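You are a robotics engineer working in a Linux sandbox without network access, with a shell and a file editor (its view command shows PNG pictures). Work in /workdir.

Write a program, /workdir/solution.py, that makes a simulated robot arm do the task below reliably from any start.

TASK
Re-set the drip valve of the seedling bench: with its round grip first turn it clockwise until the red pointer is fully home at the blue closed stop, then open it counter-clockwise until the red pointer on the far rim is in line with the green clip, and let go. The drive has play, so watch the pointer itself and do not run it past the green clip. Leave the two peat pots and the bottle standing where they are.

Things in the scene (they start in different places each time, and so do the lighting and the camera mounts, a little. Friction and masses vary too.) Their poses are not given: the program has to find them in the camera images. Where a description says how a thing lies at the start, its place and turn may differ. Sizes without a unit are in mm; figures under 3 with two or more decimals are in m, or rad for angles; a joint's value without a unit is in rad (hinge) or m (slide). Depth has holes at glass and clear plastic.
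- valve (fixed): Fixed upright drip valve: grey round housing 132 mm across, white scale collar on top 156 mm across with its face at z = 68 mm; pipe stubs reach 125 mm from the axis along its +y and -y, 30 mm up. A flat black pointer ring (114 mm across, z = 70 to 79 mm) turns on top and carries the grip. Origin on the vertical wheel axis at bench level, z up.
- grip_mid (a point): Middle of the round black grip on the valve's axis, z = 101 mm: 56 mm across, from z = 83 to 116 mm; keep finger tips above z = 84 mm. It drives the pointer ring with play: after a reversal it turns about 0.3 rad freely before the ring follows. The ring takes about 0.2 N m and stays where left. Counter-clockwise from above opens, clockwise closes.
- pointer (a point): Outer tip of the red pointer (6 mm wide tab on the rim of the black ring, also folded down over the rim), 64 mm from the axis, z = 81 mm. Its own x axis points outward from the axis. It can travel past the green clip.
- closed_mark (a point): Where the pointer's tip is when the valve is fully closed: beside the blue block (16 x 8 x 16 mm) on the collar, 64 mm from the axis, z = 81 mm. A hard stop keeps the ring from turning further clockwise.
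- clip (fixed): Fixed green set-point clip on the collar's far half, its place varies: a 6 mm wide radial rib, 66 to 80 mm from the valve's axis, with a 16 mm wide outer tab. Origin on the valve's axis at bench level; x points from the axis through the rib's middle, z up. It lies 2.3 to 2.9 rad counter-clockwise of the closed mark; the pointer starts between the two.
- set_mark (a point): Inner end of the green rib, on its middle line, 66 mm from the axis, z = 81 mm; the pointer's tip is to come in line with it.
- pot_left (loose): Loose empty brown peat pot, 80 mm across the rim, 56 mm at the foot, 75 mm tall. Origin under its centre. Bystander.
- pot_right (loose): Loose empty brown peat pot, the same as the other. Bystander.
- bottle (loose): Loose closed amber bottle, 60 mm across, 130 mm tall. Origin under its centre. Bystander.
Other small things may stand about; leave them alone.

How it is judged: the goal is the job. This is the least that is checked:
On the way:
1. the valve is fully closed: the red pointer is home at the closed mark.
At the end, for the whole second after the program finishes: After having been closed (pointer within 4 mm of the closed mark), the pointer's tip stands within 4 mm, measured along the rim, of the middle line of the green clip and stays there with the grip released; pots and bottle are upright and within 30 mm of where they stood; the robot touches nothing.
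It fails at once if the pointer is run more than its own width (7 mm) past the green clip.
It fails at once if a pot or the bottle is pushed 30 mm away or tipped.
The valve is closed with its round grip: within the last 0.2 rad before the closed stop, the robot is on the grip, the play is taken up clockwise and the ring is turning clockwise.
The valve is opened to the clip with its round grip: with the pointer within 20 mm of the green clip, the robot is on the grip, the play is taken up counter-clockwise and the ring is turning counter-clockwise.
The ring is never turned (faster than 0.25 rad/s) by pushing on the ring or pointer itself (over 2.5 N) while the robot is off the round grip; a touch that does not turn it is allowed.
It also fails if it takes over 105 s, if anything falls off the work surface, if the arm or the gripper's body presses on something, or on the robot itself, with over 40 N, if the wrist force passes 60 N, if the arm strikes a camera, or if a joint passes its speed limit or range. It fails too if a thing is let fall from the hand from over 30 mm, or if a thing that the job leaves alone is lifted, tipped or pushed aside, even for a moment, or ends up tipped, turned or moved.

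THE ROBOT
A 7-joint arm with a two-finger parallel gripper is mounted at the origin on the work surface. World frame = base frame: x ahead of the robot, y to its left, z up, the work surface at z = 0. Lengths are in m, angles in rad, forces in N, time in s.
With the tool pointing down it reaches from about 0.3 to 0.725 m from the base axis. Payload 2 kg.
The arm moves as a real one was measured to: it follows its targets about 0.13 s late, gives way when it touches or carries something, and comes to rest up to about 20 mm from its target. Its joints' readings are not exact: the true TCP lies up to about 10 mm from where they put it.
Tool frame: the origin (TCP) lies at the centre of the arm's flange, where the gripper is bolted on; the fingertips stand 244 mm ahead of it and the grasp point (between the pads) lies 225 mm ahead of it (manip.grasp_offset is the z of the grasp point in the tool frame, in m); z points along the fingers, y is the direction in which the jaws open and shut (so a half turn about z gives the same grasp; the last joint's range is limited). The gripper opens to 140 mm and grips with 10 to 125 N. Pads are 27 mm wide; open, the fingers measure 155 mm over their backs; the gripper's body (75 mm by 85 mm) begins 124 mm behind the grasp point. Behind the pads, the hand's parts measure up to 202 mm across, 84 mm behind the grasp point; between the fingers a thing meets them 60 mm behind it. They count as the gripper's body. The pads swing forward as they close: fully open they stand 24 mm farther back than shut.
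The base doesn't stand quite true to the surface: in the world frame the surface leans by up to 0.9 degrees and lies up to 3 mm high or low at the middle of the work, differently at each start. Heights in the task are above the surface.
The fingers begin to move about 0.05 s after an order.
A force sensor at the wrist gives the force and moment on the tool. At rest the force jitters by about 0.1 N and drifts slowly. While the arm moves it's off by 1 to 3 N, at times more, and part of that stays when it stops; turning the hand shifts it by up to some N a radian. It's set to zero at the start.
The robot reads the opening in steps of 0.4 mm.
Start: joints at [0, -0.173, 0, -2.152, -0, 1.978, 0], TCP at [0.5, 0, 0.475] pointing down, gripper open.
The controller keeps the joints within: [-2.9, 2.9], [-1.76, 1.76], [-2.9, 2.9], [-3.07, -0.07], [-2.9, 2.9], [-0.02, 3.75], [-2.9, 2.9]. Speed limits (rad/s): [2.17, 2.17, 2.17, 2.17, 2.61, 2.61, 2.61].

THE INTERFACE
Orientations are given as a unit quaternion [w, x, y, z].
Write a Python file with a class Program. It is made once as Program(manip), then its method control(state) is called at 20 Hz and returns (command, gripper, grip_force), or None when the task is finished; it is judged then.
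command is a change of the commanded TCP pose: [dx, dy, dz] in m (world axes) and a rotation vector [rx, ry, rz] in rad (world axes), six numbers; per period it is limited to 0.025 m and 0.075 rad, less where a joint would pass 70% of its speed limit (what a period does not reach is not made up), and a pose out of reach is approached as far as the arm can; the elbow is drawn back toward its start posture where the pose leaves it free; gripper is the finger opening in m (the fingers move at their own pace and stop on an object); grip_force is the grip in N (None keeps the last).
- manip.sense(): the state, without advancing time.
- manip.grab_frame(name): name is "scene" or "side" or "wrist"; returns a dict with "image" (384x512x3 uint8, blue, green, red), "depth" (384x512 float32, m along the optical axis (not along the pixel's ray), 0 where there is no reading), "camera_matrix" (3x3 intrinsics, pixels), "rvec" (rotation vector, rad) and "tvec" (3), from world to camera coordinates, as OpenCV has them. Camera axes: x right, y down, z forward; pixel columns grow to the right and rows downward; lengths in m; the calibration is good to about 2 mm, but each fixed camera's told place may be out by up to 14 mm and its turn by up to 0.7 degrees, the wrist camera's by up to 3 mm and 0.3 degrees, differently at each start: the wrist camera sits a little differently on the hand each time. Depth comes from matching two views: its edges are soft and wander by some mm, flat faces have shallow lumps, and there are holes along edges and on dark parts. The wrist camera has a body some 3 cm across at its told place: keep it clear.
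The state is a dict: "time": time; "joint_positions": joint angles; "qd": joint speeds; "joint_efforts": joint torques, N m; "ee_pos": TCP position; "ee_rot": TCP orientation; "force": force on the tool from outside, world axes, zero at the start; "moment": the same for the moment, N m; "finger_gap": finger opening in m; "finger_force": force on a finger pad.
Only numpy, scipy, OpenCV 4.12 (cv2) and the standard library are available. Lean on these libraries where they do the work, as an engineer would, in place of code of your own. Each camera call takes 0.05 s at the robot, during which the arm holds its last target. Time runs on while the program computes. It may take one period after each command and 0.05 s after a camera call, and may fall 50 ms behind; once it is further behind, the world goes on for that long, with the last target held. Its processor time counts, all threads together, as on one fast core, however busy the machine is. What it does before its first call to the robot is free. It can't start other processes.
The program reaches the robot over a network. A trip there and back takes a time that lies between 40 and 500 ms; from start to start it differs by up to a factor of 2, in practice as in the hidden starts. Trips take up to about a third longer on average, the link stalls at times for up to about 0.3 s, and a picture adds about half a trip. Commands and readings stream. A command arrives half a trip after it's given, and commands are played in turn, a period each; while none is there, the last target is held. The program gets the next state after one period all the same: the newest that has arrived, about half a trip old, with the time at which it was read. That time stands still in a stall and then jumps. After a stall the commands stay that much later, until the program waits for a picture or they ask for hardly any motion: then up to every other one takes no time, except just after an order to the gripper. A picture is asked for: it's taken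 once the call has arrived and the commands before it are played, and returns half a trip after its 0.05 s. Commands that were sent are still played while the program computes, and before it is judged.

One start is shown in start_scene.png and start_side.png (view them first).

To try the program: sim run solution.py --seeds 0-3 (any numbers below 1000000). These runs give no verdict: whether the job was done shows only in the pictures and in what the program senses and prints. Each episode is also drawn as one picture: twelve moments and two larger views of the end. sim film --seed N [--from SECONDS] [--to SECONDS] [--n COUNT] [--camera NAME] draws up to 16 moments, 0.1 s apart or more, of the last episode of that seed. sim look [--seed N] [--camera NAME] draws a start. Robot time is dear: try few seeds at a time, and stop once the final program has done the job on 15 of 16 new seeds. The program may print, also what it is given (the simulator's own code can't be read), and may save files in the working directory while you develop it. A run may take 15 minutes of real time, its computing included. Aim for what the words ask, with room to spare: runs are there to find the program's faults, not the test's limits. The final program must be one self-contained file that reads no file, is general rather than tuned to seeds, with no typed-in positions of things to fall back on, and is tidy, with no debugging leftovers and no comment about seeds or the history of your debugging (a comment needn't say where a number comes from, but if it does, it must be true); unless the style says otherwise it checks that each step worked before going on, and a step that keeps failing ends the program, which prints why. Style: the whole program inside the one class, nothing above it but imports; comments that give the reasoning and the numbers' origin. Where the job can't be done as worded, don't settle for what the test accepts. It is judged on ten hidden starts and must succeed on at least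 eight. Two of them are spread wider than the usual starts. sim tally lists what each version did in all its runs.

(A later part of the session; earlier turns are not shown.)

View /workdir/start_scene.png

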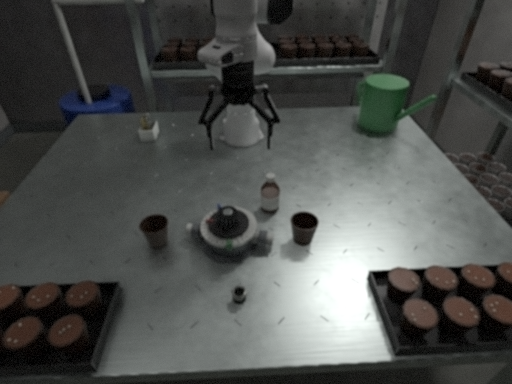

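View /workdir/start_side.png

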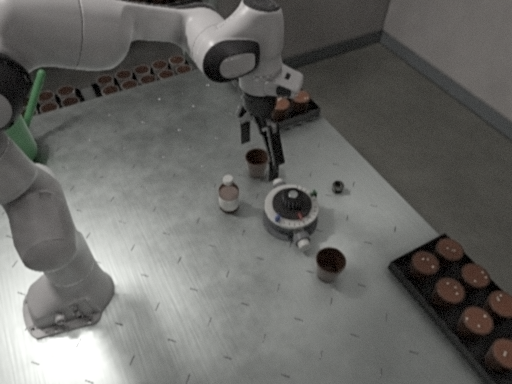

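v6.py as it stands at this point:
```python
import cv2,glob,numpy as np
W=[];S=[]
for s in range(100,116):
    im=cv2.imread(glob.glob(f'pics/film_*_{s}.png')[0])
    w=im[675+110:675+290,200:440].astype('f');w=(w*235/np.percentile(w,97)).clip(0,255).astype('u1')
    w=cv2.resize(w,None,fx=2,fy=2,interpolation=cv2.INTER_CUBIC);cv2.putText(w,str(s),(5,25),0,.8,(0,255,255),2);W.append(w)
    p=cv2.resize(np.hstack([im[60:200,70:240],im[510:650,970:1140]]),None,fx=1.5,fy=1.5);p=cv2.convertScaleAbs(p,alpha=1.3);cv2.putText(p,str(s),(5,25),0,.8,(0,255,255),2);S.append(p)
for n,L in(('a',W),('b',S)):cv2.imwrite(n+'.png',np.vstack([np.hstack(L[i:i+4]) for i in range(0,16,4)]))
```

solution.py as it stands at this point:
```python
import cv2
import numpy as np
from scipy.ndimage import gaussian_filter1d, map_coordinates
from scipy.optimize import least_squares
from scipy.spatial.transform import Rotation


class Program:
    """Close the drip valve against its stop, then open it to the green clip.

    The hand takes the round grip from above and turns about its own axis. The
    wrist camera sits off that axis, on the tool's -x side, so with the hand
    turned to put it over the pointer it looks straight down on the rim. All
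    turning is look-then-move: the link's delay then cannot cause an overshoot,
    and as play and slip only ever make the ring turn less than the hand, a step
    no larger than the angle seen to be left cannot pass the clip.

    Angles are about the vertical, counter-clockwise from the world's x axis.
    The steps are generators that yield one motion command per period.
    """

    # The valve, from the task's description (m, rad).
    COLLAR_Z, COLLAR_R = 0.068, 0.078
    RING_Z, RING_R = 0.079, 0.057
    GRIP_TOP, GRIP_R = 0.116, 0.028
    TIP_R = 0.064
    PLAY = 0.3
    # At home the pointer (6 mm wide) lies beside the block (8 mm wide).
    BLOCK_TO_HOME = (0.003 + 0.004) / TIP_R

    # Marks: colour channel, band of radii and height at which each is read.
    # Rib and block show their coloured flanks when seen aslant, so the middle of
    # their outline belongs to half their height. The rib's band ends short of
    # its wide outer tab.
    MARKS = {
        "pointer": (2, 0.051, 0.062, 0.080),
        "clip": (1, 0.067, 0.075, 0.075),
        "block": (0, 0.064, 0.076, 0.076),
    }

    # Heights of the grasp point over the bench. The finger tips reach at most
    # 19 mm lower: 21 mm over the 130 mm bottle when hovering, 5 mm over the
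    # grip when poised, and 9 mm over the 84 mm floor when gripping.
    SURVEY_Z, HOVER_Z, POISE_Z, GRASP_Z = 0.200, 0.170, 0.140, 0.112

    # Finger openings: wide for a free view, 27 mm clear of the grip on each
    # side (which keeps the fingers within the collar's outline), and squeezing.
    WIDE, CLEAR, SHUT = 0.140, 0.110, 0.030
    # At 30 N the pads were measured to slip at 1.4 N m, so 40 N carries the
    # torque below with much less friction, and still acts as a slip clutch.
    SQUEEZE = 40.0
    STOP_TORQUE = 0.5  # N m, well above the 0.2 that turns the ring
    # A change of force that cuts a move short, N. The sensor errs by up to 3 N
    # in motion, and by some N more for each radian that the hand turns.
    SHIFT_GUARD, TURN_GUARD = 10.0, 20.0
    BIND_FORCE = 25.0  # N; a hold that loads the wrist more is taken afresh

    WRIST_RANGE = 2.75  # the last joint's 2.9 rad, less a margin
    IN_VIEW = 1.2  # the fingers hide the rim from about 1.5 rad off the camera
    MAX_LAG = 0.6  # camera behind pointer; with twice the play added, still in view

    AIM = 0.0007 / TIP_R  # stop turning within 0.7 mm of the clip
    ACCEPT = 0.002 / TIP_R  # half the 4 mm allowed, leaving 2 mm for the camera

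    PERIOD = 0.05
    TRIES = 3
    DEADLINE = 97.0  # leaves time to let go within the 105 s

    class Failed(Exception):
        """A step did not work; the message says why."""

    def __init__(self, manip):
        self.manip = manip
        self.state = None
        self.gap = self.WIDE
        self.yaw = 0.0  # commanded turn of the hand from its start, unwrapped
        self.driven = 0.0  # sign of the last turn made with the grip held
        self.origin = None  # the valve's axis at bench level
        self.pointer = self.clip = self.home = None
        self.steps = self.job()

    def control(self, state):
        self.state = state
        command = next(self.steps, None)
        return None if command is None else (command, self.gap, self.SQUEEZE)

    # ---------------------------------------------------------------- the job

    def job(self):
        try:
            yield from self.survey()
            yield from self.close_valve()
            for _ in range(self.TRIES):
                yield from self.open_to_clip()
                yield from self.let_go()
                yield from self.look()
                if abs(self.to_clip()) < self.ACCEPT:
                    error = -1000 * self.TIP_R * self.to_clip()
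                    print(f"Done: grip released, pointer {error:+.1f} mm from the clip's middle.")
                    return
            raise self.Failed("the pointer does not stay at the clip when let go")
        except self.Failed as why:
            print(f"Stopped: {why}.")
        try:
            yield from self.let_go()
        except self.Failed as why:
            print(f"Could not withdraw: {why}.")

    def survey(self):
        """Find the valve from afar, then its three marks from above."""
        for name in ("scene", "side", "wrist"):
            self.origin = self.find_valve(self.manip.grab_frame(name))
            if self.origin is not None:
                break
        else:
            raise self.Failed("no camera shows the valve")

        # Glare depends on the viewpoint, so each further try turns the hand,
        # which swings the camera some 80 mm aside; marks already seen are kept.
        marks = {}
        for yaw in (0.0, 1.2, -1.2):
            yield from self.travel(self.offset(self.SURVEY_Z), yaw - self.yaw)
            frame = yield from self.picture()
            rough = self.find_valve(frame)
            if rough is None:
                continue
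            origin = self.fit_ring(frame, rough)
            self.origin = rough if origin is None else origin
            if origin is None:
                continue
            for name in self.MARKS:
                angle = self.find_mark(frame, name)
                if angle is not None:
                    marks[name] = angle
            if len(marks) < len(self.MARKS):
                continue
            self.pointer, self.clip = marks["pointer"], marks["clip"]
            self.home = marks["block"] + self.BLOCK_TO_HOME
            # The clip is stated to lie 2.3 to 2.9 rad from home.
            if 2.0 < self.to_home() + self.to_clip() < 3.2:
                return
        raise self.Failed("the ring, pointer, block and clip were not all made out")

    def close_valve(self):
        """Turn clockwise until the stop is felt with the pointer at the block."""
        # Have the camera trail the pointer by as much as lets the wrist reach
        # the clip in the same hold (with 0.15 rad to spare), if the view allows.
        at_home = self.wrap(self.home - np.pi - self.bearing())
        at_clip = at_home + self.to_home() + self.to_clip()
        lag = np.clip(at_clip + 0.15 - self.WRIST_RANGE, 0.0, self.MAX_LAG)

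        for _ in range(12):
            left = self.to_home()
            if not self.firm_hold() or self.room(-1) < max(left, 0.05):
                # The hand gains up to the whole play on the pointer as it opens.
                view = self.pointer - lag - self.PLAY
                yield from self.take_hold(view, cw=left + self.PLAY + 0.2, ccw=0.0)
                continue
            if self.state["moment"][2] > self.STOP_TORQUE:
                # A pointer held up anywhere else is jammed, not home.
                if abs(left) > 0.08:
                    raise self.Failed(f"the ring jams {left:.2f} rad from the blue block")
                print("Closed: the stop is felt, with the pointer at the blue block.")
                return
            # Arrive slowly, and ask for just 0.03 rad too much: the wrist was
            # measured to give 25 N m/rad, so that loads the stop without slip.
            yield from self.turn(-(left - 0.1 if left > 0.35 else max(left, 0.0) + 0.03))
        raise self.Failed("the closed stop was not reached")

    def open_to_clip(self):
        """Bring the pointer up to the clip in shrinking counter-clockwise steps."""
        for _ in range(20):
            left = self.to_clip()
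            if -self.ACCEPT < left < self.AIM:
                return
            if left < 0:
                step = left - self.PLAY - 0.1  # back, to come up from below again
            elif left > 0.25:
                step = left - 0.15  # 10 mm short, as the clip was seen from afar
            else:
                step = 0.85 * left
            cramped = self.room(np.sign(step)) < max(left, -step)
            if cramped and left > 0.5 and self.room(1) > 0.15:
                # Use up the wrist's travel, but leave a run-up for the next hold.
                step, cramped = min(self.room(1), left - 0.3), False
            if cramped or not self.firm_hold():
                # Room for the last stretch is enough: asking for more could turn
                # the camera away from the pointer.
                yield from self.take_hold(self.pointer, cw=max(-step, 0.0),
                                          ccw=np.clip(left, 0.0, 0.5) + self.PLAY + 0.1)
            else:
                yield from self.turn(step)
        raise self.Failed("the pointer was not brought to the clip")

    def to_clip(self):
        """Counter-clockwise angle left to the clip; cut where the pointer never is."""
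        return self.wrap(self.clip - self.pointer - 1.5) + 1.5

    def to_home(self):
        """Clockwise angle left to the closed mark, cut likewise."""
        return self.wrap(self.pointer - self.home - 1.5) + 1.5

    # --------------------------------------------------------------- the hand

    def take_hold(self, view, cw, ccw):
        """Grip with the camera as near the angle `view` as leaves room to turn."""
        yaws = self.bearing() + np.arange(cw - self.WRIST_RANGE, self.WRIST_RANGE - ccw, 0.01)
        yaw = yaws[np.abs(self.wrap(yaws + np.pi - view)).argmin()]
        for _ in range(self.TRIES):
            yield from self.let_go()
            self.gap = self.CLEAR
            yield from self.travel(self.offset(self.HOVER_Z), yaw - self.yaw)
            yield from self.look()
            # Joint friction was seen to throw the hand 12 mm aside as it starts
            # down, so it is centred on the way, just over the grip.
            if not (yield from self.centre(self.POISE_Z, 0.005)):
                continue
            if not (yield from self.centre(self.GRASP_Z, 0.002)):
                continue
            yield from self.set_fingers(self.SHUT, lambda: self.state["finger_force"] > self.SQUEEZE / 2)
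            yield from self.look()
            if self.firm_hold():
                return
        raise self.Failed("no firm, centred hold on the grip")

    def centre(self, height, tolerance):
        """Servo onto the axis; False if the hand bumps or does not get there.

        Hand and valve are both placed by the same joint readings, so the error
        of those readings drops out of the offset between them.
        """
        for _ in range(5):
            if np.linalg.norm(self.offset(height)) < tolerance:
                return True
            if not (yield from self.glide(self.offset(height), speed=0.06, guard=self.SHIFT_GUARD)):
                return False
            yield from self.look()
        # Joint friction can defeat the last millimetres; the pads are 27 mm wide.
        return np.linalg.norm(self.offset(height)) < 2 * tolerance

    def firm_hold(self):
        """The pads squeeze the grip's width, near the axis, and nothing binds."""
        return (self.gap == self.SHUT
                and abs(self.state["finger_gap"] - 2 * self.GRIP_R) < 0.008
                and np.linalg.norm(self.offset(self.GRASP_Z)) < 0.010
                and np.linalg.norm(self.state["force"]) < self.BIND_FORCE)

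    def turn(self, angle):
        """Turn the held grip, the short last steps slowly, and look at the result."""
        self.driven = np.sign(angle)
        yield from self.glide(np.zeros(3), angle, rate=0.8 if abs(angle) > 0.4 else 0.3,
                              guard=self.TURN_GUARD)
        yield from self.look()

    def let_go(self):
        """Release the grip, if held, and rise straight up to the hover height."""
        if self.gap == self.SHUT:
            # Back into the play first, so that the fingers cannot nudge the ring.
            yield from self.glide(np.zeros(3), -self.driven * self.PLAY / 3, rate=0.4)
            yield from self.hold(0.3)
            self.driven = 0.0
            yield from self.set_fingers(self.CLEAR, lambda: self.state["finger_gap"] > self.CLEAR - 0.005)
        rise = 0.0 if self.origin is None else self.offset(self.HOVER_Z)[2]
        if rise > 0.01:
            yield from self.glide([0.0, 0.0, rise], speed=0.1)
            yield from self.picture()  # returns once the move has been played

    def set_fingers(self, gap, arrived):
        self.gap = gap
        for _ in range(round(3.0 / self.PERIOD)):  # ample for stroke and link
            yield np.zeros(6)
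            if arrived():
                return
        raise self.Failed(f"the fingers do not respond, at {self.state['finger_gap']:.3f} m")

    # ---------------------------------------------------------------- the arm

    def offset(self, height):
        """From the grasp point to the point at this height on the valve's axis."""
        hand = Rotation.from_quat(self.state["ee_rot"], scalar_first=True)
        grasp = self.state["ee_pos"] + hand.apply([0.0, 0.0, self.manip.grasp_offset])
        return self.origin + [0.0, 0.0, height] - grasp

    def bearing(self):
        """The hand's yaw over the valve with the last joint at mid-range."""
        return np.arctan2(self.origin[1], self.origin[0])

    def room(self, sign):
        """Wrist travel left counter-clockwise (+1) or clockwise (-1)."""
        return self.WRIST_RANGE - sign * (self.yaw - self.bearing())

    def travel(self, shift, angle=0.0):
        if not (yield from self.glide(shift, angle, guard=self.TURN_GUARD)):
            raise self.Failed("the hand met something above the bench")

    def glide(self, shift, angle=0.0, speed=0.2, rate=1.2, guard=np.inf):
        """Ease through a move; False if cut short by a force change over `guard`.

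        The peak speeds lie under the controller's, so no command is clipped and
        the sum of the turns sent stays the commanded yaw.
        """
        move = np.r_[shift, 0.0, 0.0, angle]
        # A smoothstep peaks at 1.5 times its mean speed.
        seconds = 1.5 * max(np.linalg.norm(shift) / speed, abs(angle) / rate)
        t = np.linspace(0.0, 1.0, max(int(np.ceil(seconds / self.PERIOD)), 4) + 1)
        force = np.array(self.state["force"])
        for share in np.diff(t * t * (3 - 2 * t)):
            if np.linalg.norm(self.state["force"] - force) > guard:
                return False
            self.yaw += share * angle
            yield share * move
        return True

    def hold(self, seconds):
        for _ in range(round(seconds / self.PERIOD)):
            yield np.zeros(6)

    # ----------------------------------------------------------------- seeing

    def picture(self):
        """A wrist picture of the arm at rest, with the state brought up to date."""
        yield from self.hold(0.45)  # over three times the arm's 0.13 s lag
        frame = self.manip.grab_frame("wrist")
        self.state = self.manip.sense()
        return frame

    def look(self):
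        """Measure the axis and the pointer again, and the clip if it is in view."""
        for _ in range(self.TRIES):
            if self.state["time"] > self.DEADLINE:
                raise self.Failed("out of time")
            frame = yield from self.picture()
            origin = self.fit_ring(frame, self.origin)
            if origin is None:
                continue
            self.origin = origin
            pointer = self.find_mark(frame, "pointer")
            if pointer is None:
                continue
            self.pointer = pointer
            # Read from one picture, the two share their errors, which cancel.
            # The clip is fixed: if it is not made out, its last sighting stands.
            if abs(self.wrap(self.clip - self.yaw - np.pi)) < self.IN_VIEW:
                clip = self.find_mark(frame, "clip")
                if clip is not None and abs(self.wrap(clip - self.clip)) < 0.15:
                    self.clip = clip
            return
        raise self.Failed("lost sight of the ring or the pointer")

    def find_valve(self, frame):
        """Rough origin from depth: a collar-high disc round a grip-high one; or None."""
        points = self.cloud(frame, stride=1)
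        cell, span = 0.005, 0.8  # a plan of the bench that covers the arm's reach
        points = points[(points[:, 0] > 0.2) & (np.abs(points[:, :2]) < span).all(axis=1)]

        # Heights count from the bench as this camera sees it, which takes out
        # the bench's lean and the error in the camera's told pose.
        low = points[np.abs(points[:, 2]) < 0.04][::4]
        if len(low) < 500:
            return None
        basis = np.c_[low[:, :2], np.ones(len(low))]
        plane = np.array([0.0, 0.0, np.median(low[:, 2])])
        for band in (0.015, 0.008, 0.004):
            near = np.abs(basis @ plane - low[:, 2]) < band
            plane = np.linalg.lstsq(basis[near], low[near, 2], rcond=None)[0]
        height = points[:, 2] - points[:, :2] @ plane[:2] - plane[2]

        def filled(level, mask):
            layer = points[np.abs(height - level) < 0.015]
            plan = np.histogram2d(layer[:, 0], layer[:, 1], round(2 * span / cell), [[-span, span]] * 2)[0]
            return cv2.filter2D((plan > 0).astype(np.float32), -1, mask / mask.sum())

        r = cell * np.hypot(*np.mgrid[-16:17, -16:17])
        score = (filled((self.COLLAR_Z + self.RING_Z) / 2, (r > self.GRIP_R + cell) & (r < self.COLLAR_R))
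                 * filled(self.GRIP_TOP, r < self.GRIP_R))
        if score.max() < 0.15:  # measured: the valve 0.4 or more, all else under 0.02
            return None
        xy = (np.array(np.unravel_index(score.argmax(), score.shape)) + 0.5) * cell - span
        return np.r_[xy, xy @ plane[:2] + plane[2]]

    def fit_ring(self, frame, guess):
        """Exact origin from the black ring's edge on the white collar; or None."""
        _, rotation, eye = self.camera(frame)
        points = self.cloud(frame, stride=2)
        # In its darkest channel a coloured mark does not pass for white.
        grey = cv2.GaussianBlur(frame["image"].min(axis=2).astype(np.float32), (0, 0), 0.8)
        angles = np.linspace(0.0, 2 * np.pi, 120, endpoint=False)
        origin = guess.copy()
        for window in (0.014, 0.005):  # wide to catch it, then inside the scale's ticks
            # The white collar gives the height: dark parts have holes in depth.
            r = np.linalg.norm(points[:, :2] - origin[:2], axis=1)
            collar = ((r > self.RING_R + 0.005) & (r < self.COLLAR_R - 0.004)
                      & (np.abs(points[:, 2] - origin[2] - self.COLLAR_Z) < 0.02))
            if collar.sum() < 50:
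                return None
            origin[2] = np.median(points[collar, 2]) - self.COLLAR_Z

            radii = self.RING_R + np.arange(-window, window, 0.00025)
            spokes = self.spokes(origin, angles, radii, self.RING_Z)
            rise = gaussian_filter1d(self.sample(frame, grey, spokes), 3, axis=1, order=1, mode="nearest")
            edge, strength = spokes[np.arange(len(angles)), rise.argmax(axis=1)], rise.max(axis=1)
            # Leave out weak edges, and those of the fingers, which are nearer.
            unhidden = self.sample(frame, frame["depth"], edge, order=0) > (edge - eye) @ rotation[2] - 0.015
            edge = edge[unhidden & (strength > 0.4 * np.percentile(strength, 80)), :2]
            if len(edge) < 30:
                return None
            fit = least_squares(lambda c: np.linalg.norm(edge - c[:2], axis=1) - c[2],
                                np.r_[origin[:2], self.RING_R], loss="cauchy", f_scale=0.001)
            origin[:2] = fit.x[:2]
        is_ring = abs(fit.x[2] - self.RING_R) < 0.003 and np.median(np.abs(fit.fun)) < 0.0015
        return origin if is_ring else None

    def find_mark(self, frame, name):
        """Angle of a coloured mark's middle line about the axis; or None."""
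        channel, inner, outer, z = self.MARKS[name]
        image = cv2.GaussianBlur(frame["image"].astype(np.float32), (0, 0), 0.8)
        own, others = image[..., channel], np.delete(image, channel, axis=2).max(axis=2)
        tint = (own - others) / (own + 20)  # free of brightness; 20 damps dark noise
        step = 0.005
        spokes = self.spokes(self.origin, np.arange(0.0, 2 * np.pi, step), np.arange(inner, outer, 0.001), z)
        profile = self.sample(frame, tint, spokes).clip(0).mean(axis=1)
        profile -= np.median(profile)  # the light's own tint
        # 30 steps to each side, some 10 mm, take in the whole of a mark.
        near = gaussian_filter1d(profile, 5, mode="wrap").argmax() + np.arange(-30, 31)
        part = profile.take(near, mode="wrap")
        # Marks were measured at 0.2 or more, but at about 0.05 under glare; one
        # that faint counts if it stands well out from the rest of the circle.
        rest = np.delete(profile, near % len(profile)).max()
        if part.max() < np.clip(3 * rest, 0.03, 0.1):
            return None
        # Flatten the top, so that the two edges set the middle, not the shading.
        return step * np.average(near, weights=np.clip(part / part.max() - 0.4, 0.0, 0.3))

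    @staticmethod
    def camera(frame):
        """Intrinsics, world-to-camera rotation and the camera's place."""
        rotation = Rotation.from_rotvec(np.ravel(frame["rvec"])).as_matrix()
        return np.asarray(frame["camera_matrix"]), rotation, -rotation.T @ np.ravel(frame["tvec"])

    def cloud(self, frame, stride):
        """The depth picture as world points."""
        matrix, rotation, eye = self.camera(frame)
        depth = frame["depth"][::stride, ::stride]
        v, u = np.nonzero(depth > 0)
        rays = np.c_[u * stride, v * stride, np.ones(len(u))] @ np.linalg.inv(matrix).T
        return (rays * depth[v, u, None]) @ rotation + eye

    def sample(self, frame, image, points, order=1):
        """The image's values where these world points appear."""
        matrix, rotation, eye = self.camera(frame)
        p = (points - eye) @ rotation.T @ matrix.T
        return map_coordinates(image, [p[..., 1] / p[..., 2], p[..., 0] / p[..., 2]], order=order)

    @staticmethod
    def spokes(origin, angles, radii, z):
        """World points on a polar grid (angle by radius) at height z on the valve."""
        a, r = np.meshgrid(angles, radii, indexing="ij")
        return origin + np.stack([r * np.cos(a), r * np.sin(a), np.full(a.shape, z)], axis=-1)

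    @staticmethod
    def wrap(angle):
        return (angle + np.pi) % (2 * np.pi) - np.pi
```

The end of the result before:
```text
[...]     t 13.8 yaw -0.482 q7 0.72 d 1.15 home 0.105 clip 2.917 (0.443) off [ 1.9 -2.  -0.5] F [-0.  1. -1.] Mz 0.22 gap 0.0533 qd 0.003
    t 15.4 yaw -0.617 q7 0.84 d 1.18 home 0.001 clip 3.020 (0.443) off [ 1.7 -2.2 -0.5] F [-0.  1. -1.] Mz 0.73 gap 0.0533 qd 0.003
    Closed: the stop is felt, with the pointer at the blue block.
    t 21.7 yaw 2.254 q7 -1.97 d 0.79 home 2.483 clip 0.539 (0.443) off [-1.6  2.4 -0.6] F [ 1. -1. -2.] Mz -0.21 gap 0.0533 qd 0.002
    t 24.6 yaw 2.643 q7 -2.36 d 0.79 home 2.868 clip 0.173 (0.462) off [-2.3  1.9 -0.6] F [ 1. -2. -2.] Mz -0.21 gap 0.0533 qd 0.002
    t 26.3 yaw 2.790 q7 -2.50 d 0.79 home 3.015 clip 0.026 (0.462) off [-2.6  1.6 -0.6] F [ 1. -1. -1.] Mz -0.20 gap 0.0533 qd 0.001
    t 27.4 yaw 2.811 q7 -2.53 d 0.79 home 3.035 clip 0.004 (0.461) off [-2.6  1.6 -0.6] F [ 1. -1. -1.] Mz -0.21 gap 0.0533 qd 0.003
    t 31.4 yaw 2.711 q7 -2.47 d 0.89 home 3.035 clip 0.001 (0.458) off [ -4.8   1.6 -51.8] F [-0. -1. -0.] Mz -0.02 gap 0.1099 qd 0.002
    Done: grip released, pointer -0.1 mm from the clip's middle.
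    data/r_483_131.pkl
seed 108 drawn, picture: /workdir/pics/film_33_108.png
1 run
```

```bash
cd /workdir; python3 - <<'E'
import pickle,cv2,numpy as np,glob,solution
fr,ok=pickle.load(open('data/r_483_131.pkl','rb'))
I=[]
for k in (2,3,6,11):
    i,o,p,c=ok[k];print(o,p,fr[i][1]['time'])
    I.append(cv2.resize(cv2.convertScaleAbs(fr[i][0]['image'][90:330,150:390],alpha=1.4),None,fx=2,fy=2,interpolation=cv2.INTER_CUBIC))
cv2.imwrite('a.png',np.hstack(I))
E
sim film --seed 108 --from 7.5 --to 8.6 --n 12 --camera wrist
```

View /workdir/a.png

```text
[ 0.48235481  0.12940141 -0.00559574] 4.672587489840746 7.4333
[ 0.48513514  0.13115215 -0.00566835] 4.6235702650284205 8.9083
[ 0.48437497  0.13004418 -0.00562321] 3.705663027492436 15.4167
[ 0.48309759  0.13178467 -0.00601682] 0.45659130997921593 31.4333
picture: /workdir/pics/part_0_108.png
```

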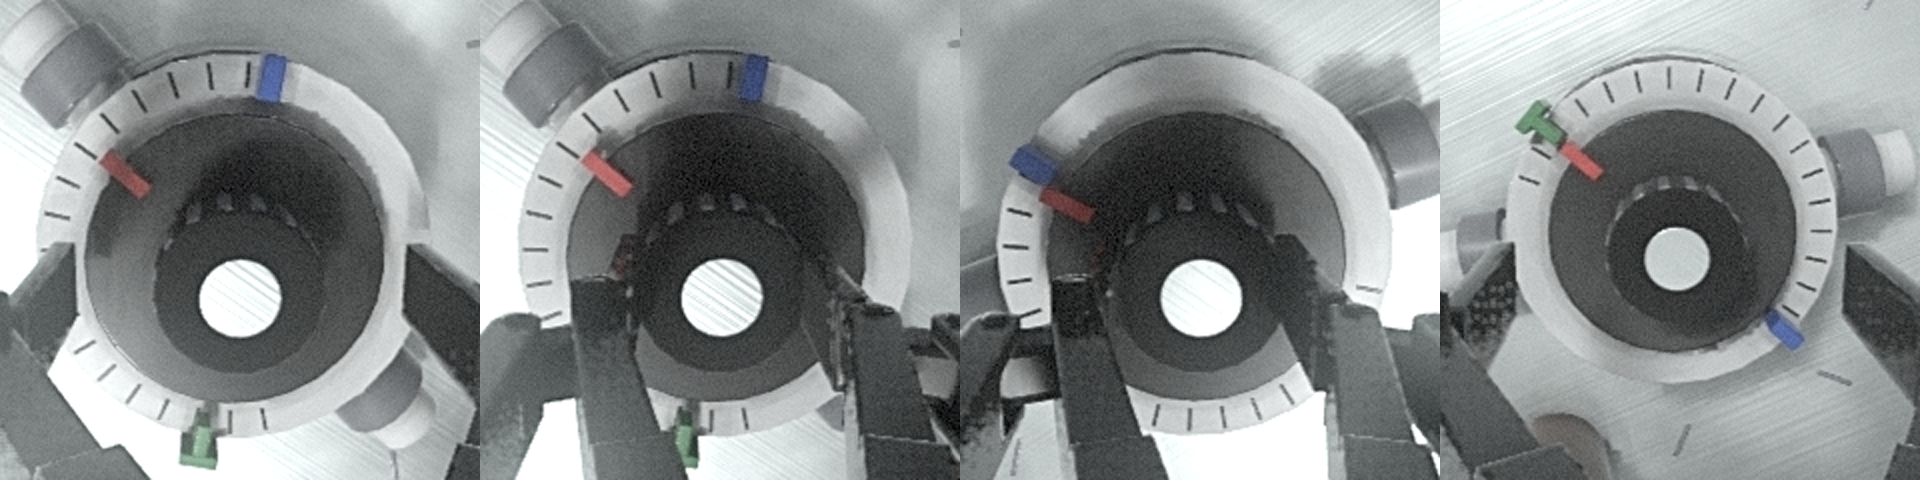

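```bash
cd /workdir; python3 - <<'E'
s=open('solution.py').read()
def rep(a,b):
    global s
    assert s.count(a)==1,a
    s=s.replace(a,b)
a=s.index("    def fit_ring");b=s.index("    def find_mark")
s=s[:a]+'''    def fit_ring(self, frame, guess):
        """Exact origin from the black ring's edge on the white collar; or None.

        The ring's shadow on the collar can have a stronger edge than the ring,
        but only along one side. So edges count alike once they are distinct, and
        the circle that has one on the most spokes wins.
        """
        _, rotation, eye = self.camera(frame)
        points = self.cloud(frame, stride=2)
        # In its darkest channel a coloured mark does not pass for white, and in
        # the logarithm an edge is as strong in shade as in light.
        grey = np.log(cv2.GaussianBlur(frame["image"].min(axis=2).astype(np.float32), (0, 0), 0.8) + 10)
        angles = np.linspace(0.0, 2 * np.pi, 120, endpoint=False)
        step = 0.00025
        radii = self.RING_R + step * np.arange(-80, 81)
        origin = guess.copy()
        for reach in (0.012, 0.003):  # wide to catch it, then fine
            # The white collar gives the height: dark parts have holes in depth.
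            r = np.linalg.norm(points[:, :2] - origin[:2], axis=1)
            collar = ((r > self.RING_R + 0.005) & (r < self.COLLAR_R - 0.004)
                      & (np.abs(points[:, 2] - origin[2] - self.COLLAR_Z) < 0.02))
            if collar.sum() < 50:
                return None
            origin[2] = np.median(points[collar, 2]) - self.COLLAR_Z

            spokes = self.spokes(origin, angles, radii, self.RING_Z)
            rise = gaussian_filter1d(self.sample(frame, grey, spokes), 2, axis=1, order=1, mode="nearest") / step
            # Leave out the edges of the fingers, which are nearer than the ring.
            depth = self.sample(frame, frame["depth"], spokes, order=0)
            rise[(depth > 0) & (depth < (spokes - eye) @ rotation[2] - 0.015)] = 0.0
            # Distinct: brightness grows outward by about 15 % a millimetre or more.
            votes = np.tanh(rise.clip(0) / 150.0)

            # A shift of the centre moves the edge on a spoke by its share along it.
            shifts = np.mgrid[-12:13, -12:13].reshape(2, -1).T * reach / 12
            along = shifts @ [np.cos(angles), np.sin(angles)]
            columns = np.rint((self.RING_R + along - radii[0]) / step).astype(int)
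            score = votes[np.arange(len(angles)), columns].mean(axis=1)
            origin[:2] += shifts[score.argmax()]
        self.sc = score.max()
        return origin if score.max() > 0.3 else None

'''+s[b:]
rep("from scipy.optimize import least_squares\n","")
rep('''            # The clip is stated to lie 2.3 to 2.9 rad from home.
            if 2.0 < self.to_home() + self.to_clip() < 3.2:''','''            # Only a check on gross mistakes: the clip is stated to lie 2.3 to
            # 2.9 rad from home, and was measured at up to 3.03.
            if 1.8 < self.to_home() + self.to_clip() < 3.6:''')
open('solution.py','w').write(s)
E
cat > v8.py <<'E'
import numpy as np,pickle,glob,solution,v1,cv2,time
P=solution.Program(None);Q=v1.Program(None);rng=np.random.default_rng(0)
def cap(f,o):
    x,y=np.mgrid[-.022:.022:.0002,-.022:.022:.0002];G=o+np.stack([x,y,x*0+.117],-1)
    g=P.sample(f,cv2.GaussianBlur(f['image'].mean(2).astype('f'),(0,0),.8),G)
    lo,hi=np.median(g[np.hypot(x,y)>.019]),np.percentile(g[np.hypot(x,y)<.008],20)
    m=g>(lo+hi)/2;n,l=cv2.connectedComponents(m.astype('u1'));m=l==l[110,110]
    return o[:2]+[x[m].mean(),y[m].mean()]
for fn in sorted(glob.glob('data/r_*')):
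    fr,ok=pickle.load(open(fn,'rb'));E=[];F=[];S=[];D=[];B=[]
    for i,o,p,c in [(0,ok[0][1],0,0)]+ok:
        f=fr[i][0];g=o+rng.uniform(-.008,.008,3)
        t=time.process_time();a=P.fit_ring(f,g);t=time.process_time()-t;S.append(P.sc)
        b=Q.fit_ring(f,o);c=cap(f,o);E.append(a[:2]-c);F.append(b[:2]-c)
        P.sc=0;P.fit_ring(f,o+[.03,.02,0]);B.append(P.sc)
    E=np.array(E)*1e3;F=np.array(F)*1e3
    dev=lambda E:np.linalg.norm(E-np.median(E,0),axis=1).max().round(1)
    print(fn,len(E),'new',np.median(E,0).round(1),dev(E),'old',np.median(F,0).round(1),dev(F),'score',np.round([min(S),max(S)],2),'wrong place',np.round(max(B),2),round(t,3))
E
python3 v8.py
```

```text
data/r_456_-102.pkl 22 new [-0.   0.1] 0.8 old [-0.1  0.2] 1.0 score [0.56 0.81] wrong place 0.2 0.016
data/r_473_116.pkl 43 new [-0.4  0. ] 1.4 old [-0.3 -0.1] 1.6 score [0.57 0.85] wrong place 0.25 0.016
data/r_483_131.pkl 13 new [-0.3  0. ] 0.8 old [-0.6  0. ] 3.3 score [0.53 0.85] wrong place 0.18 0.015
data/r_540_227.pkl 18 new [-0.7  0.1] 1.4 old [-0.7  0.3] 1.1 score [0.5  0.79] wrong place 0.2 0.015
data/r_600_-14.pkl 12 new [-0.4 -0.1] 0.8 old [-0.3 -0. ] 0.7 score [0.55 0.82] wrong place 0.25 0.014
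data/r_614_22.pkl 12 new [-0.6  0.1] 0.8 old [-0.8 -0. ] 1.2 score [0.58 0.82] wrong place 0.24 0.014
data/r_632_-79.pkl 12 new [-0.8 -0.1] 0.7 old [-0.9 -0.1] 0.6 score [0.57 0.86] wrong place 0.18 0.015
```

```bash
cd /workdir; python3 - <<'E'
s=open('solution.py').read()
a='''        self.sc = score.max()
        return origin if score.max() > 0.3 else None
'''
assert a in s
s=s.replace(a,'''        # Measured: the ring scores 0.5 or more, a circle in a wrong place up to 0.25.
        return origin if score.max() > 0.35 else None
''')
open('solution.py','w').write(s)
E
sim run solution.py --seeds 200-207 | grep -v drawn
```

```text
seed 200: ran (34.43 s, 0.08 s of it while the program computed)
  peaks (forces smoothed over 0.04 s; joint_speed as a share of its limit): {'wrist_N': 9.13, 'joint_speed': 0.38}
  printed:
    Closed: the stop is felt, with the pointer at the blue block.
    Done: grip released, pointer -0.0 mm from the clip's middle.
seed 201: ran (54.59 s, 0.08 s of it while the program computed)
  peaks (forces smoothed over 0.04 s; joint_speed as a share of its limit): {'wrist_N': 6.04, 'joint_speed': 0.46}
  printed:
    Closed: the stop is felt, with the pointer at the blue block.
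    Done: grip released, pointer -0.8 mm from the clip's middle.
seed 202: ran (59.67 s, 0.09 s of it while the program computed)
  peaks (forces smoothed over 0.04 s; joint_speed as a share of its limit): {'wrist_N': 7.95, 'joint_speed': 0.46}
  printed:
    Closed: the stop is felt, with the pointer at the blue block.
    Done: grip released, pointer -0.5 mm from the clip's middle.
seed 203: ran (38.18 s, 0.09 s of it while the program computed)
  peaks (forces smoothed over 0.04 s; joint_speed as a share of its limit): {'wrist_N': 8.63, 'joint_speed': 0.38}
  printed:
    Closed: the stop is felt, with the pointer at the blue block.
    Done: grip released, pointer +0.2 mm from the clip's middle.
seed 204: ran (32.07 s, 0.08 s of it while the program computed)
  peaks (forces smoothed over 0.04 s; joint_speed as a share of its limit): {'wrist_N': 8.45, 'joint_speed': 0.43}
  printed:
    Closed: the stop is felt, with the pointer at the blue block.
    Done: grip released, pointer -0.3 mm from the clip's middle.
seed 205: ran (28.55 s, 0.08 s of it while the program computed)
  peaks (forces smoothed over 0.04 s; joint_speed as a share of its limit): {'wrist_N': 11.28, 'joint_speed': 0.43}
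  printed:
    Closed: the stop is felt, with the pointer at the blue block.
    Done: grip released, pointer +0.0 mm from the clip's middle.
seed 206: ran (48.65 s, 0.08 s of it while the program computed)
  peaks (forces smoothed over 0.04 s; joint_speed as a share of its limit): {'wrist_N': 8.65, 'joint_speed': 0.46}
  printed:
    Closed: the stop is felt, with the pointer at the blue block.
    Done: grip released, pointer -0.3 mm from the clip's middle.
seed 207: ran (50.56 s, 0.08 s of it while the program computed)
  peaks (forces smoothed over 0.04 s; joint_speed as a share of its limit): {'wrist_N': 9.69, 'joint_speed': 0.46}
  printed:
    Closed: the stop is felt, with the pointer at the blue block.
    Done: grip released, pointer -0.2 mm from the clip's middle.
8 run
```

```bash
cd /workdir; sim run solution.py --seeds 208-215 | grep -v drawn; sed -i 's/range(100,116)/range(200,216)/; s/im\[60:200,70:240\],im\[510:650,970:1140\]/im[60:200,40:240],im[510:650,940:1140]/; s/fx=1.5,fy=1.5/fx=1.25,fy=1.25/' v6.py; python3 v6.py; sim tally
```

View /workdir/a.png

View /workdir/b.png

```bash
cd /workdir; sed -n 1,215p solution.py
```

```text
seed 208: ran (58.3 s, 0.07 s of it while the program computed)
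  peaks (forces smoothed over 0.04 s; joint_speed as a share of its limit): {'wrist_N': 6.55, 'joint_speed': 0.45}
  printed:
    Closed: the stop is felt, with the pointer at the blue block.
    Done: grip released, pointer -0.3 mm from the clip's middle.
seed 209: ran (29.54 s, 0.09 s of it while the program computed)
  peaks (forces smoothed over 0.04 s; joint_speed as a share of its limit): {'wrist_N': 7.25, 'joint_speed': 0.3}
  printed:
    Closed: the stop is felt, with the pointer at the blue block.
    Done: grip released, pointer +0.1 mm from the clip's middle.
seed 210: ran (35.05 s, 0.09 s of it while the program computed)
  peaks (forces smoothed over 0.04 s; joint_speed as a share of its limit): {'wrist_N': 7.9, 'joint_speed': 0.43}
  printed:
    Closed: the stop is felt, with the pointer at the blue block.
    Done: grip released, pointer -0.1 mm from the clip's middle.
seed 211: ran (54.18 s, 0.08 s of it while the program computed)
  peaks (forces smoothed over 0.04 s; joint_speed as a share of its limit): {'wrist_N': 8.19, 'joint_speed': 0.46}
  printed:
    Closed: the stop is felt, with the pointer at the blue block.
    Done: grip released, pointer -0.5 mm from the clip's middle.
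seed 212: ran (59.38 s, 0.08 s of it while the program computed)
  peaks (forces smoothed over 0.04 s; joint_speed as a share of its limit): {'wrist_N': 10.52, 'joint_speed': 0.46}
  printed:
    Closed: the stop is felt, with the pointer at the blue block.
    Done: grip released, pointer -0.3 mm from the clip's middle.
seed 213: ran (34.26 s, 0.08 s of it while the program computed)
  peaks (forces smoothed over 0.04 s; joint_speed as a share of its limit): {'wrist_N': 6.95, 'joint_speed': 0.42}
  printed:
    Closed: the stop is felt, with the pointer at the blue block.
    Done: grip released, pointer +0.1 mm from the clip's middle.
seed 214: ran (53.93 s, 0.07 s of it while the program computed)
  peaks (forces smoothed over 0.04 s; joint_speed as a share of its limit): {'wrist_N': 6.83, 'joint_speed': 0.46}
  printed:
    Closed: the stop is felt, with the pointer at the blue block.
    Done: grip released, pointer -0.4 mm from the clip's middle.
seed 215: ran (51.18 s, 0.07 s of it while the program computed)
  peaks (forces smoothed over 0.04 s; joint_speed as a share of its limit): {'wrist_N': 9.64, 'joint_speed': 0.46}
  printed:
    Closed: the stop is felt, with the pointer at the blue block.
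    Done: grip released, pointer -0.5 mm from the clip's middle.
8 run
version 1, probe.py: 6 runs, on seeds 0-5; peak wrist force 0 N, highest fall 0 mm, largest shift of a thing to be left alone 0 mm
version 2, explore.py: 1 runs, on seeds 0; peak wrist force 8 N, highest fall 0 mm, largest shift of a thing to be left alone 0 mm
version 3, dbg.py: 4 runs, on seeds 0-3; peak wrist force 11 N, highest fall 0 mm, largest shift of a thing to be left alone 0 mm
version 4, dbg.py: 4 runs, on seeds 2-5; peak wrist force 13 N, highest fall 0 mm, largest shift of a thing to be left alone 0 mm
version 5, fault.py: 1 runs, on seeds 5; peak wrist force 10 N, highest fall 0 mm, largest shift of a thing to be left alone 0 mm
version 6, solution.py: 16 runs, on seeds 100-115; peak wrist force 9 N, highest fall 0 mm, largest shift of a thing to be left alone 0 mm
version 7, dbg.py: 1 runs, on seeds 108; peak wrist force 9 N, highest fall 0 mm, largest shift of a thing to be left alone 0 mm
version 8, solution.py as it stands: 16 runs, on seeds 200-215; peak wrist force 11 N, highest fall 0 mm, largest shift of a thing to be left alone 0 mm
```

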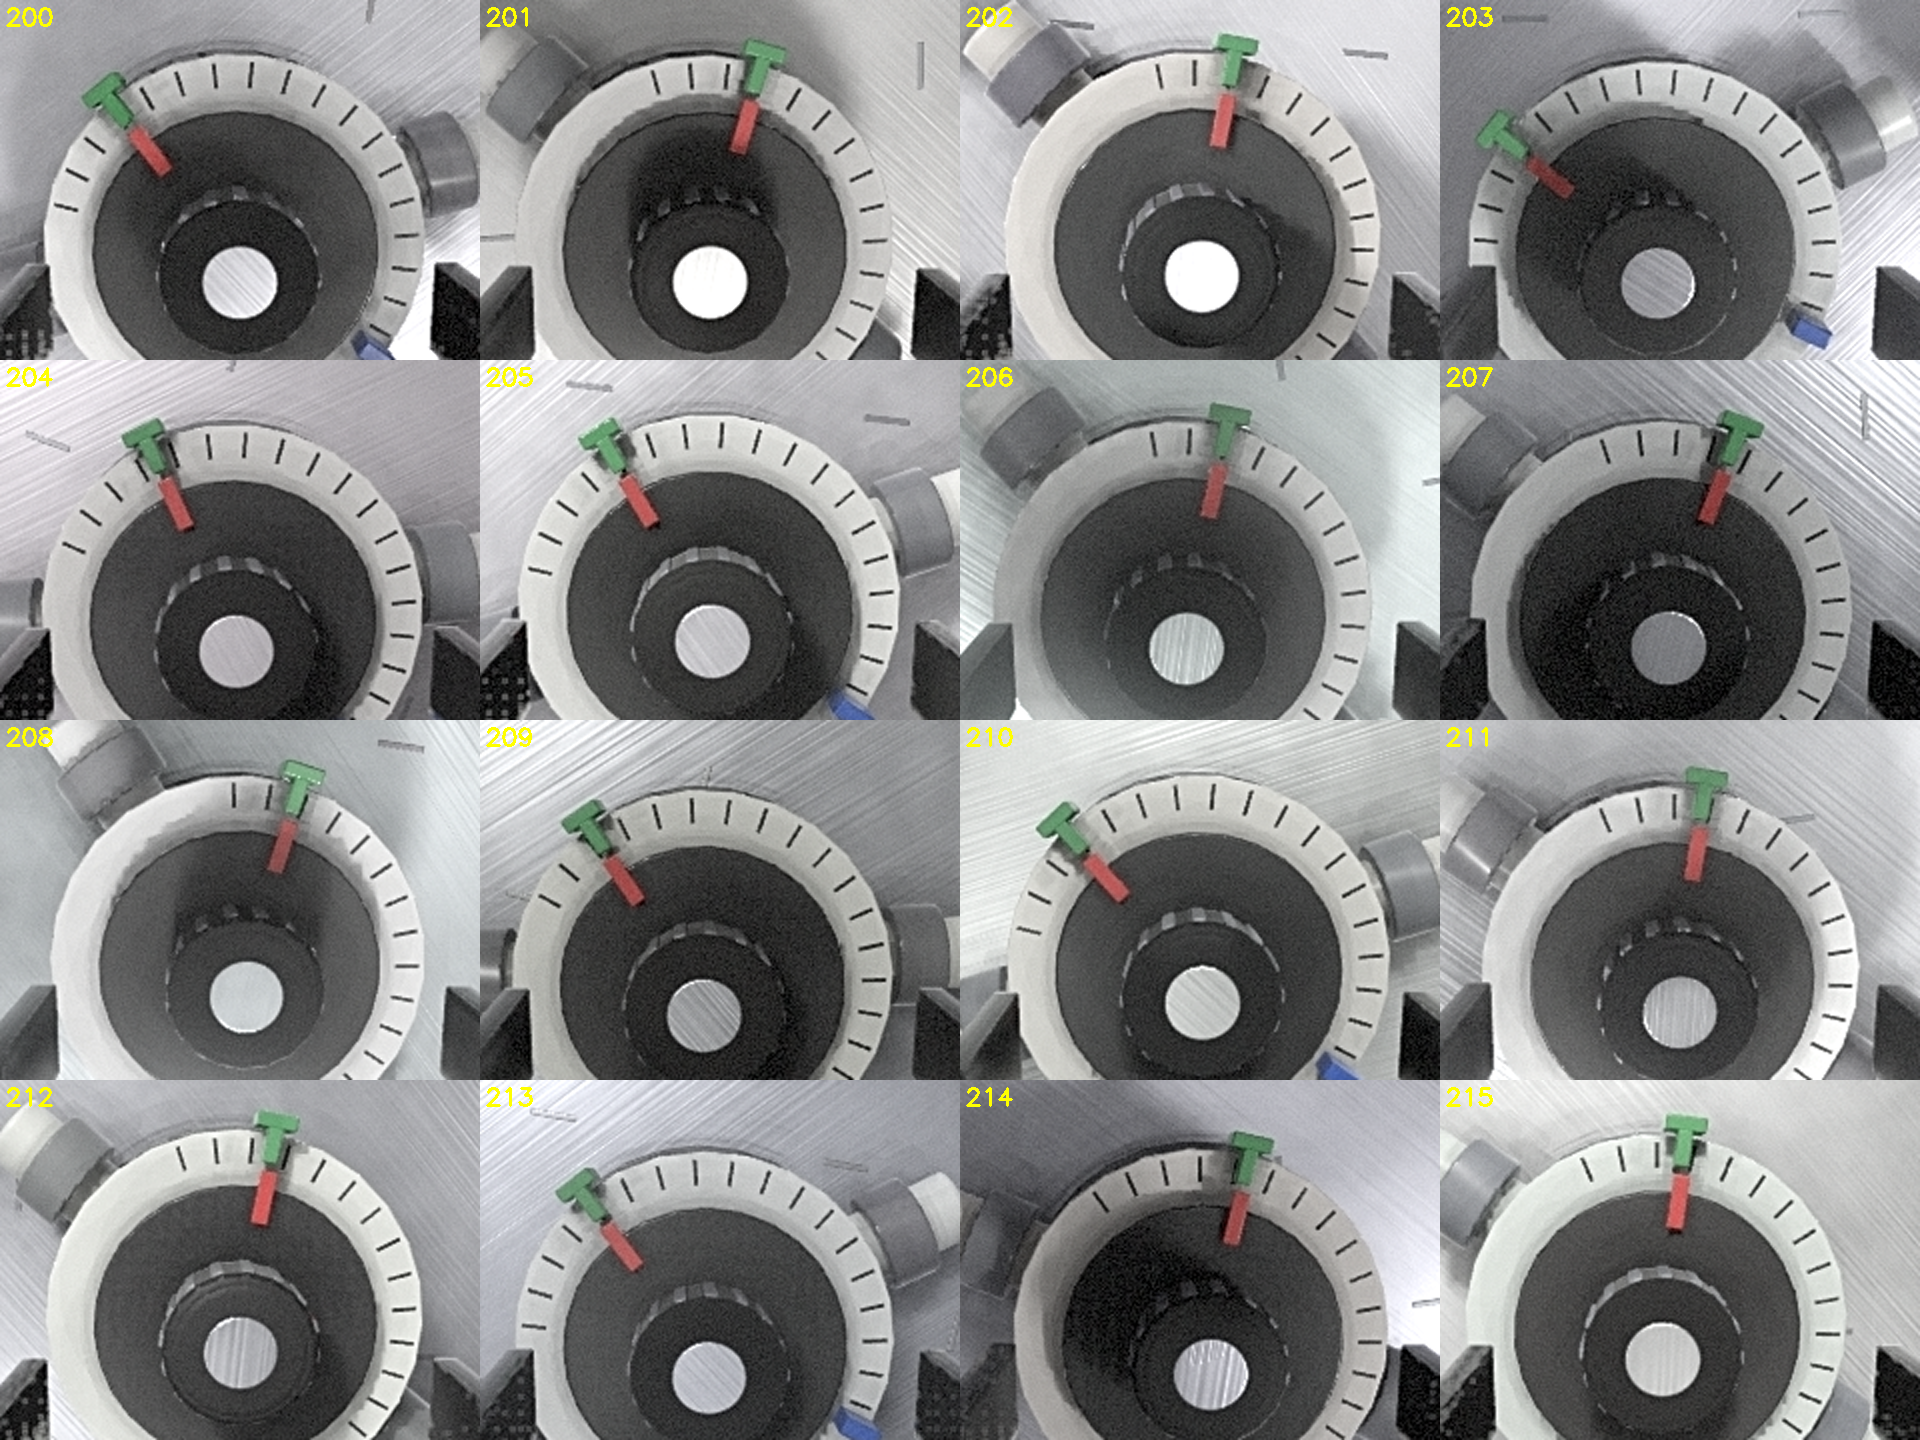

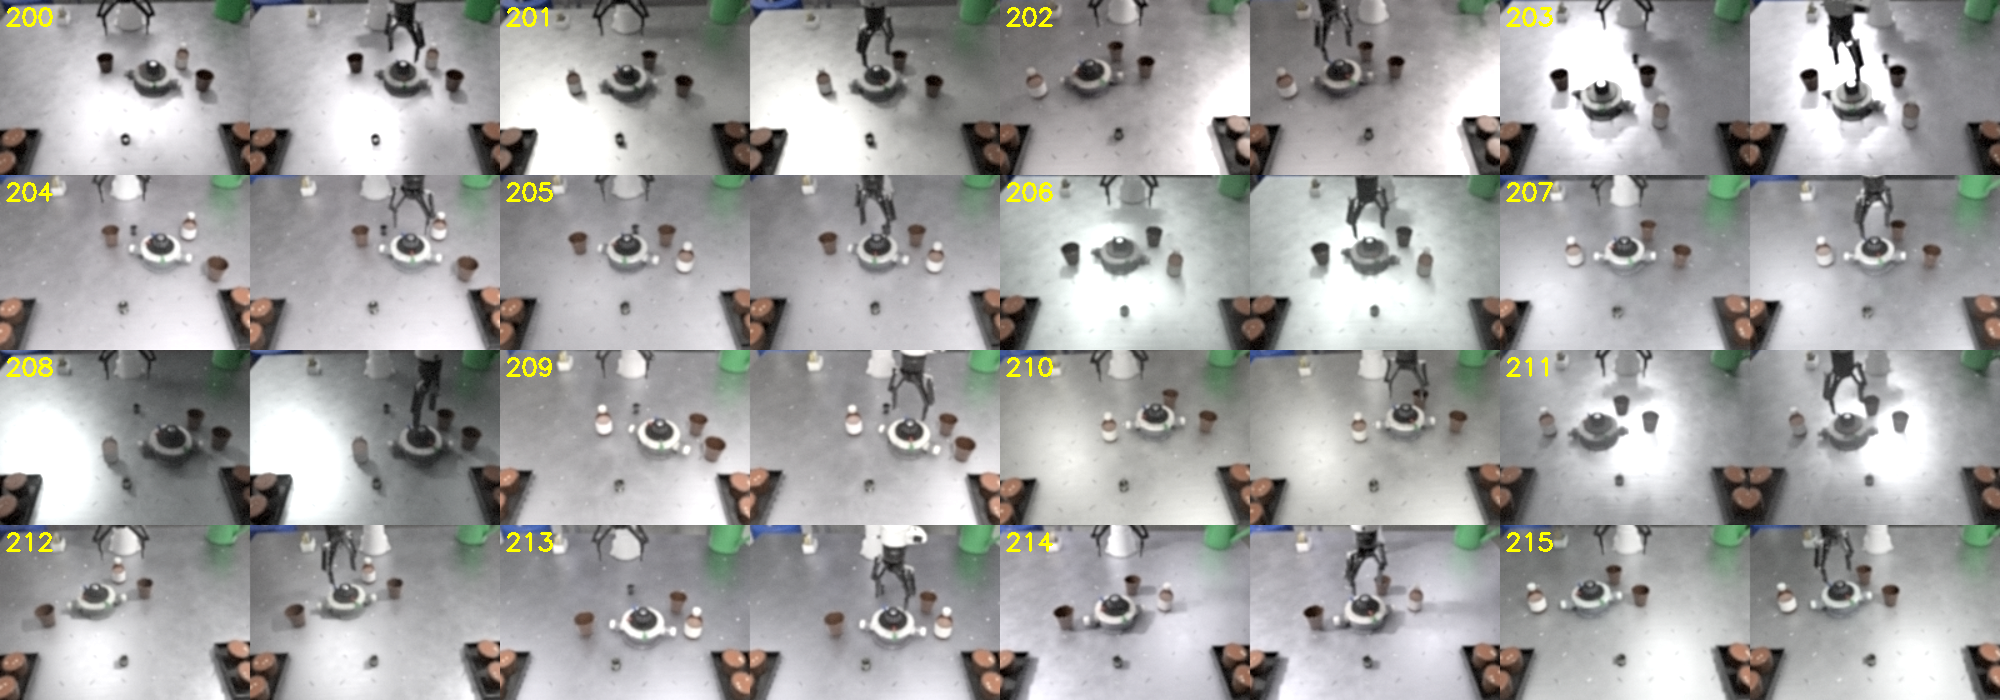

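```text
import cv2
import numpy as np
from scipy.ndimage import gaussian_filter1d, map_coordinates
from scipy.spatial.transform import Rotation


class Program:
    """Close the drip valve against its stop, then open it to the green clip.

    The hand takes the round grip from above and turns about its own axis. The
    wrist camera sits off that axis, on the tool's -x side, so with the hand
    turned to put it over the pointer it looks straight down on the rim. All
    turning is look-then-move: the link's delay then cannot cause an overshoot,
    and as play and slip only ever make the ring turn less than the hand, a step
    no larger than the angle seen to be left cannot pass the clip.

    Angles are about the vertical, counter-clockwise from the world's x axis.
    The steps are generators that yield one motion command per period.
    """

    # The valve, from the task's description (m, rad).
    COLLAR_Z, COLLAR_R = 0.068, 0.078
    RING_Z, RING_R = 0.079, 0.057
    GRIP_TOP, GRIP_R = 0.116, 0.028
    TIP_R = 0.064
    PLAY = 0.3
    # At home the pointer (6 mm wide) lies beside the block (8 mm wide).
    BLOCK_TO_HOME = (0.003 + 0.004) / TIP_R

    # Marks: colour channel, band of radii and height at which each is read.
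    # Rib and block show their coloured flanks when seen aslant, so the middle of
    # their outline belongs to half their height. The rib's band ends short of
    # its wide outer tab.
    MARKS = {
        "pointer": (2, 0.051, 0.062, 0.080),
        "clip": (1, 0.067, 0.075, 0.075),
        "block": (0, 0.064, 0.076, 0.076),
    }

    # Heights of the grasp point over the bench. The finger tips reach at most
    # 19 mm lower: 21 mm over the 130 mm bottle when hovering, 5 mm over the
    # grip when poised, and 9 mm over the 84 mm floor when gripping.
    SURVEY_Z, HOVER_Z, POISE_Z, GRASP_Z = 0.200, 0.170, 0.140, 0.112

    # Finger openings: wide for a free view, 27 mm clear of the grip on each
    # side (which keeps the fingers within the collar's outline), and squeezing.
    WIDE, CLEAR, SHUT = 0.140, 0.110, 0.030
    # At 30 N the pads were measured to slip at 1.4 N m, so 40 N carries the
    # torque below with much less friction, and still acts as a slip clutch.
    SQUEEZE = 40.0
    STOP_TORQUE = 0.5  # N m, well above the 0.2 that turns the ring
    # A change of force that cuts a move short, N. The sensor errs by up to 3 N
    # in motion, and by some N more for each radian that the hand turns.
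    SHIFT_GUARD, TURN_GUARD = 10.0, 20.0
    BIND_FORCE = 25.0  # N; a hold that loads the wrist more is taken afresh

    WRIST_RANGE = 2.75  # the last joint's 2.9 rad, less a margin
    IN_VIEW = 1.2  # the fingers hide the rim from about 1.5 rad off the camera
    MAX_LAG = 0.6  # camera behind pointer; with twice the play added, still in view

    AIM = 0.0007 / TIP_R  # stop turning within 0.7 mm of the clip
    ACCEPT = 0.002 / TIP_R  # half the 4 mm allowed, leaving 2 mm for the camera

    PERIOD = 0.05
    TRIES = 3
    DEADLINE = 97.0  # leaves time to let go within the 105 s

    class Failed(Exception):
        """A step did not work; the message says why."""

    def __init__(self, manip):
        self.manip = manip
        self.state = None
        self.gap = self.WIDE
        self.yaw = 0.0  # commanded turn of the hand from its start, unwrapped
        self.driven = 0.0  # sign of the last turn made with the grip held
        self.origin = None  # the valve's axis at bench level
        self.pointer = self.clip = self.home = None
        self.steps = self.job()

    def control(self, state):
        self.state = state
        command = next(self.steps, None)
        return None if command is None else (command, self.gap, self.SQUEEZE)

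    # ---------------------------------------------------------------- the job

    def job(self):
        try:
            yield from self.survey()
            yield from self.close_valve()
            for _ in range(self.TRIES):
                yield from self.open_to_clip()
                yield from self.let_go()
                yield from self.look()
                if abs(self.to_clip()) < self.ACCEPT:
                    error = -1000 * self.TIP_R * self.to_clip()
                    print(f"Done: grip released, pointer {error:+.1f} mm from the clip's middle.")
                    return
            raise self.Failed("the pointer does not stay at the clip when let go")
        except self.Failed as why:
            print(f"Stopped: {why}.")
        try:
            yield from self.let_go()
        except self.Failed as why:
            print(f"Could not withdraw: {why}.")

    def survey(self):
        """Find the valve from afar, then its three marks from above."""
        for name in ("scene", "side", "wrist"):
            self.origin = self.find_valve(self.manip.grab_frame(name))
            if self.origin is not None:
                break
        else:
            raise self.Failed("no camera shows the valve")

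        # Glare depends on the viewpoint, so each further try turns the hand,
        # which swings the camera some 80 mm aside; marks already seen are kept.
        marks = {}
        for yaw in (0.0, 1.2, -1.2):
            yield from self.travel(self.offset(self.SURVEY_Z), yaw - self.yaw)
            frame = yield from self.picture()
            rough = self.find_valve(frame)
            if rough is None:
                continue
            origin = self.fit_ring(frame, rough)
            self.origin = rough if origin is None else origin
            if origin is None:
                continue
            for name in self.MARKS:
                angle = self.find_mark(frame, name)
                if angle is not None:
                    marks[name] = angle
            if len(marks) < len(self.MARKS):
                continue
            self.pointer, self.clip = marks["pointer"], marks["clip"]
            self.home = marks["block"] + self.BLOCK_TO_HOME
            # Only a check on gross mistakes: the clip is stated to lie 2.3 to
            # 2.9 rad from home, and was measured at up to 3.03.
            if 1.8 < self.to_home() + self.to_clip() < 3.6:
                return
        raise self.Failed("the ring, pointer, block and clip were not all made out")

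    def close_valve(self):
        """Turn clockwise until the stop is felt with the pointer at the block."""
        # Have the camera trail the pointer by as much as lets the wrist reach
        # the clip in the same hold (with 0.15 rad to spare), if the view allows.
        at_home = self.wrap(self.home - np.pi - self.bearing())
        at_clip = at_home + self.to_home() + self.to_clip()
        lag = np.clip(at_clip + 0.15 - self.WRIST_RANGE, 0.0, self.MAX_LAG)

        for _ in range(12):
            left = self.to_home()
            if not self.firm_hold() or self.room(-1) < max(left, 0.05):
                # The hand gains up to the whole play on the pointer as it opens.
                view = self.pointer - lag - self.PLAY
                yield from self.take_hold(view, cw=left + self.PLAY + 0.2, ccw=0.0)
                continue
            if self.state["moment"][2] > self.STOP_TORQUE:
                # A pointer held up anywhere else is jammed, not home.
                if abs(left) > 0.08:
                    raise self.Failed(f"the ring jams {left:.2f} rad from the blue block")
                print("Closed: the stop is felt, with the pointer at the blue block.")
                return
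            # Arrive slowly, and ask for just 0.03 rad too much: the wrist was
            # measured to give 25 N m/rad, so that loads the stop without slip.
            yield from self.turn(-(left - 0.1 if left > 0.35 else max(left, 0.0) + 0.03))
        raise self.Failed("the closed stop was not reached")

    def open_to_clip(self):
        """Bring the pointer up to the clip in shrinking counter-clockwise steps."""
        for _ in range(20):
            left = self.to_clip()
            if -self.ACCEPT < left < self.AIM:
                return
            if left < 0:
                step = left - self.PLAY - 0.1  # back, to come up from below again
            elif left > 0.25:
                step = left - 0.15  # 10 mm short, as the clip was seen from afar
            else:
                step = 0.85 * left
            cramped = self.room(np.sign(step)) < max(left, -step)
            if cramped and left > 0.5 and self.room(1) > 0.15:
                # Use up the wrist's travel, but leave a run-up for the next hold.
                step, cramped = min(self.room(1), left - 0.3), False
            if cramped or not self.firm_hold():
                # Room for the last stretch is enough: asking for more could turn
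                # the camera away from the pointer.
                yield from self.take_hold(self.pointer, cw=max(-step, 0.0),
                                          ccw=np.clip(left, 0.0, 0.5) + self.PLAY + 0.1)
            else:
                yield from self.turn(step)
        raise self.Failed("the pointer was not brought to the clip")

    def to_clip(self):
        """Counter-clockwise angle left to the clip; cut where the pointer never is."""
        return self.wrap(self.clip - self.pointer - 1.5) + 1.5

    def to_home(self):
        """Clockwise angle left to the closed mark, cut likewise."""
        return self.wrap(self.pointer - self.home - 1.5) + 1.5

    # --------------------------------------------------------------- the hand

    def take_hold(self, view, cw, ccw):
        """Grip with the camera as near the angle `view` as leaves room to turn."""
        yaws = self.bearing() + np.arange(cw - self.WRIST_RANGE, self.WRIST_RANGE - ccw, 0.01)
        yaw = yaws[np.abs(self.wrap(yaws + np.pi - view)).argmin()]
        for _ in range(self.TRIES):
            yield from self.let_go()
            self.gap = self.CLEAR
            yield from self.travel(self.offset(self.HOVER_Z), yaw - self.yaw)
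            yield from self.look()
            # Joint friction was seen to throw the hand 12 mm aside as it starts
            # down, so it is centred on the way, just over the grip.
```

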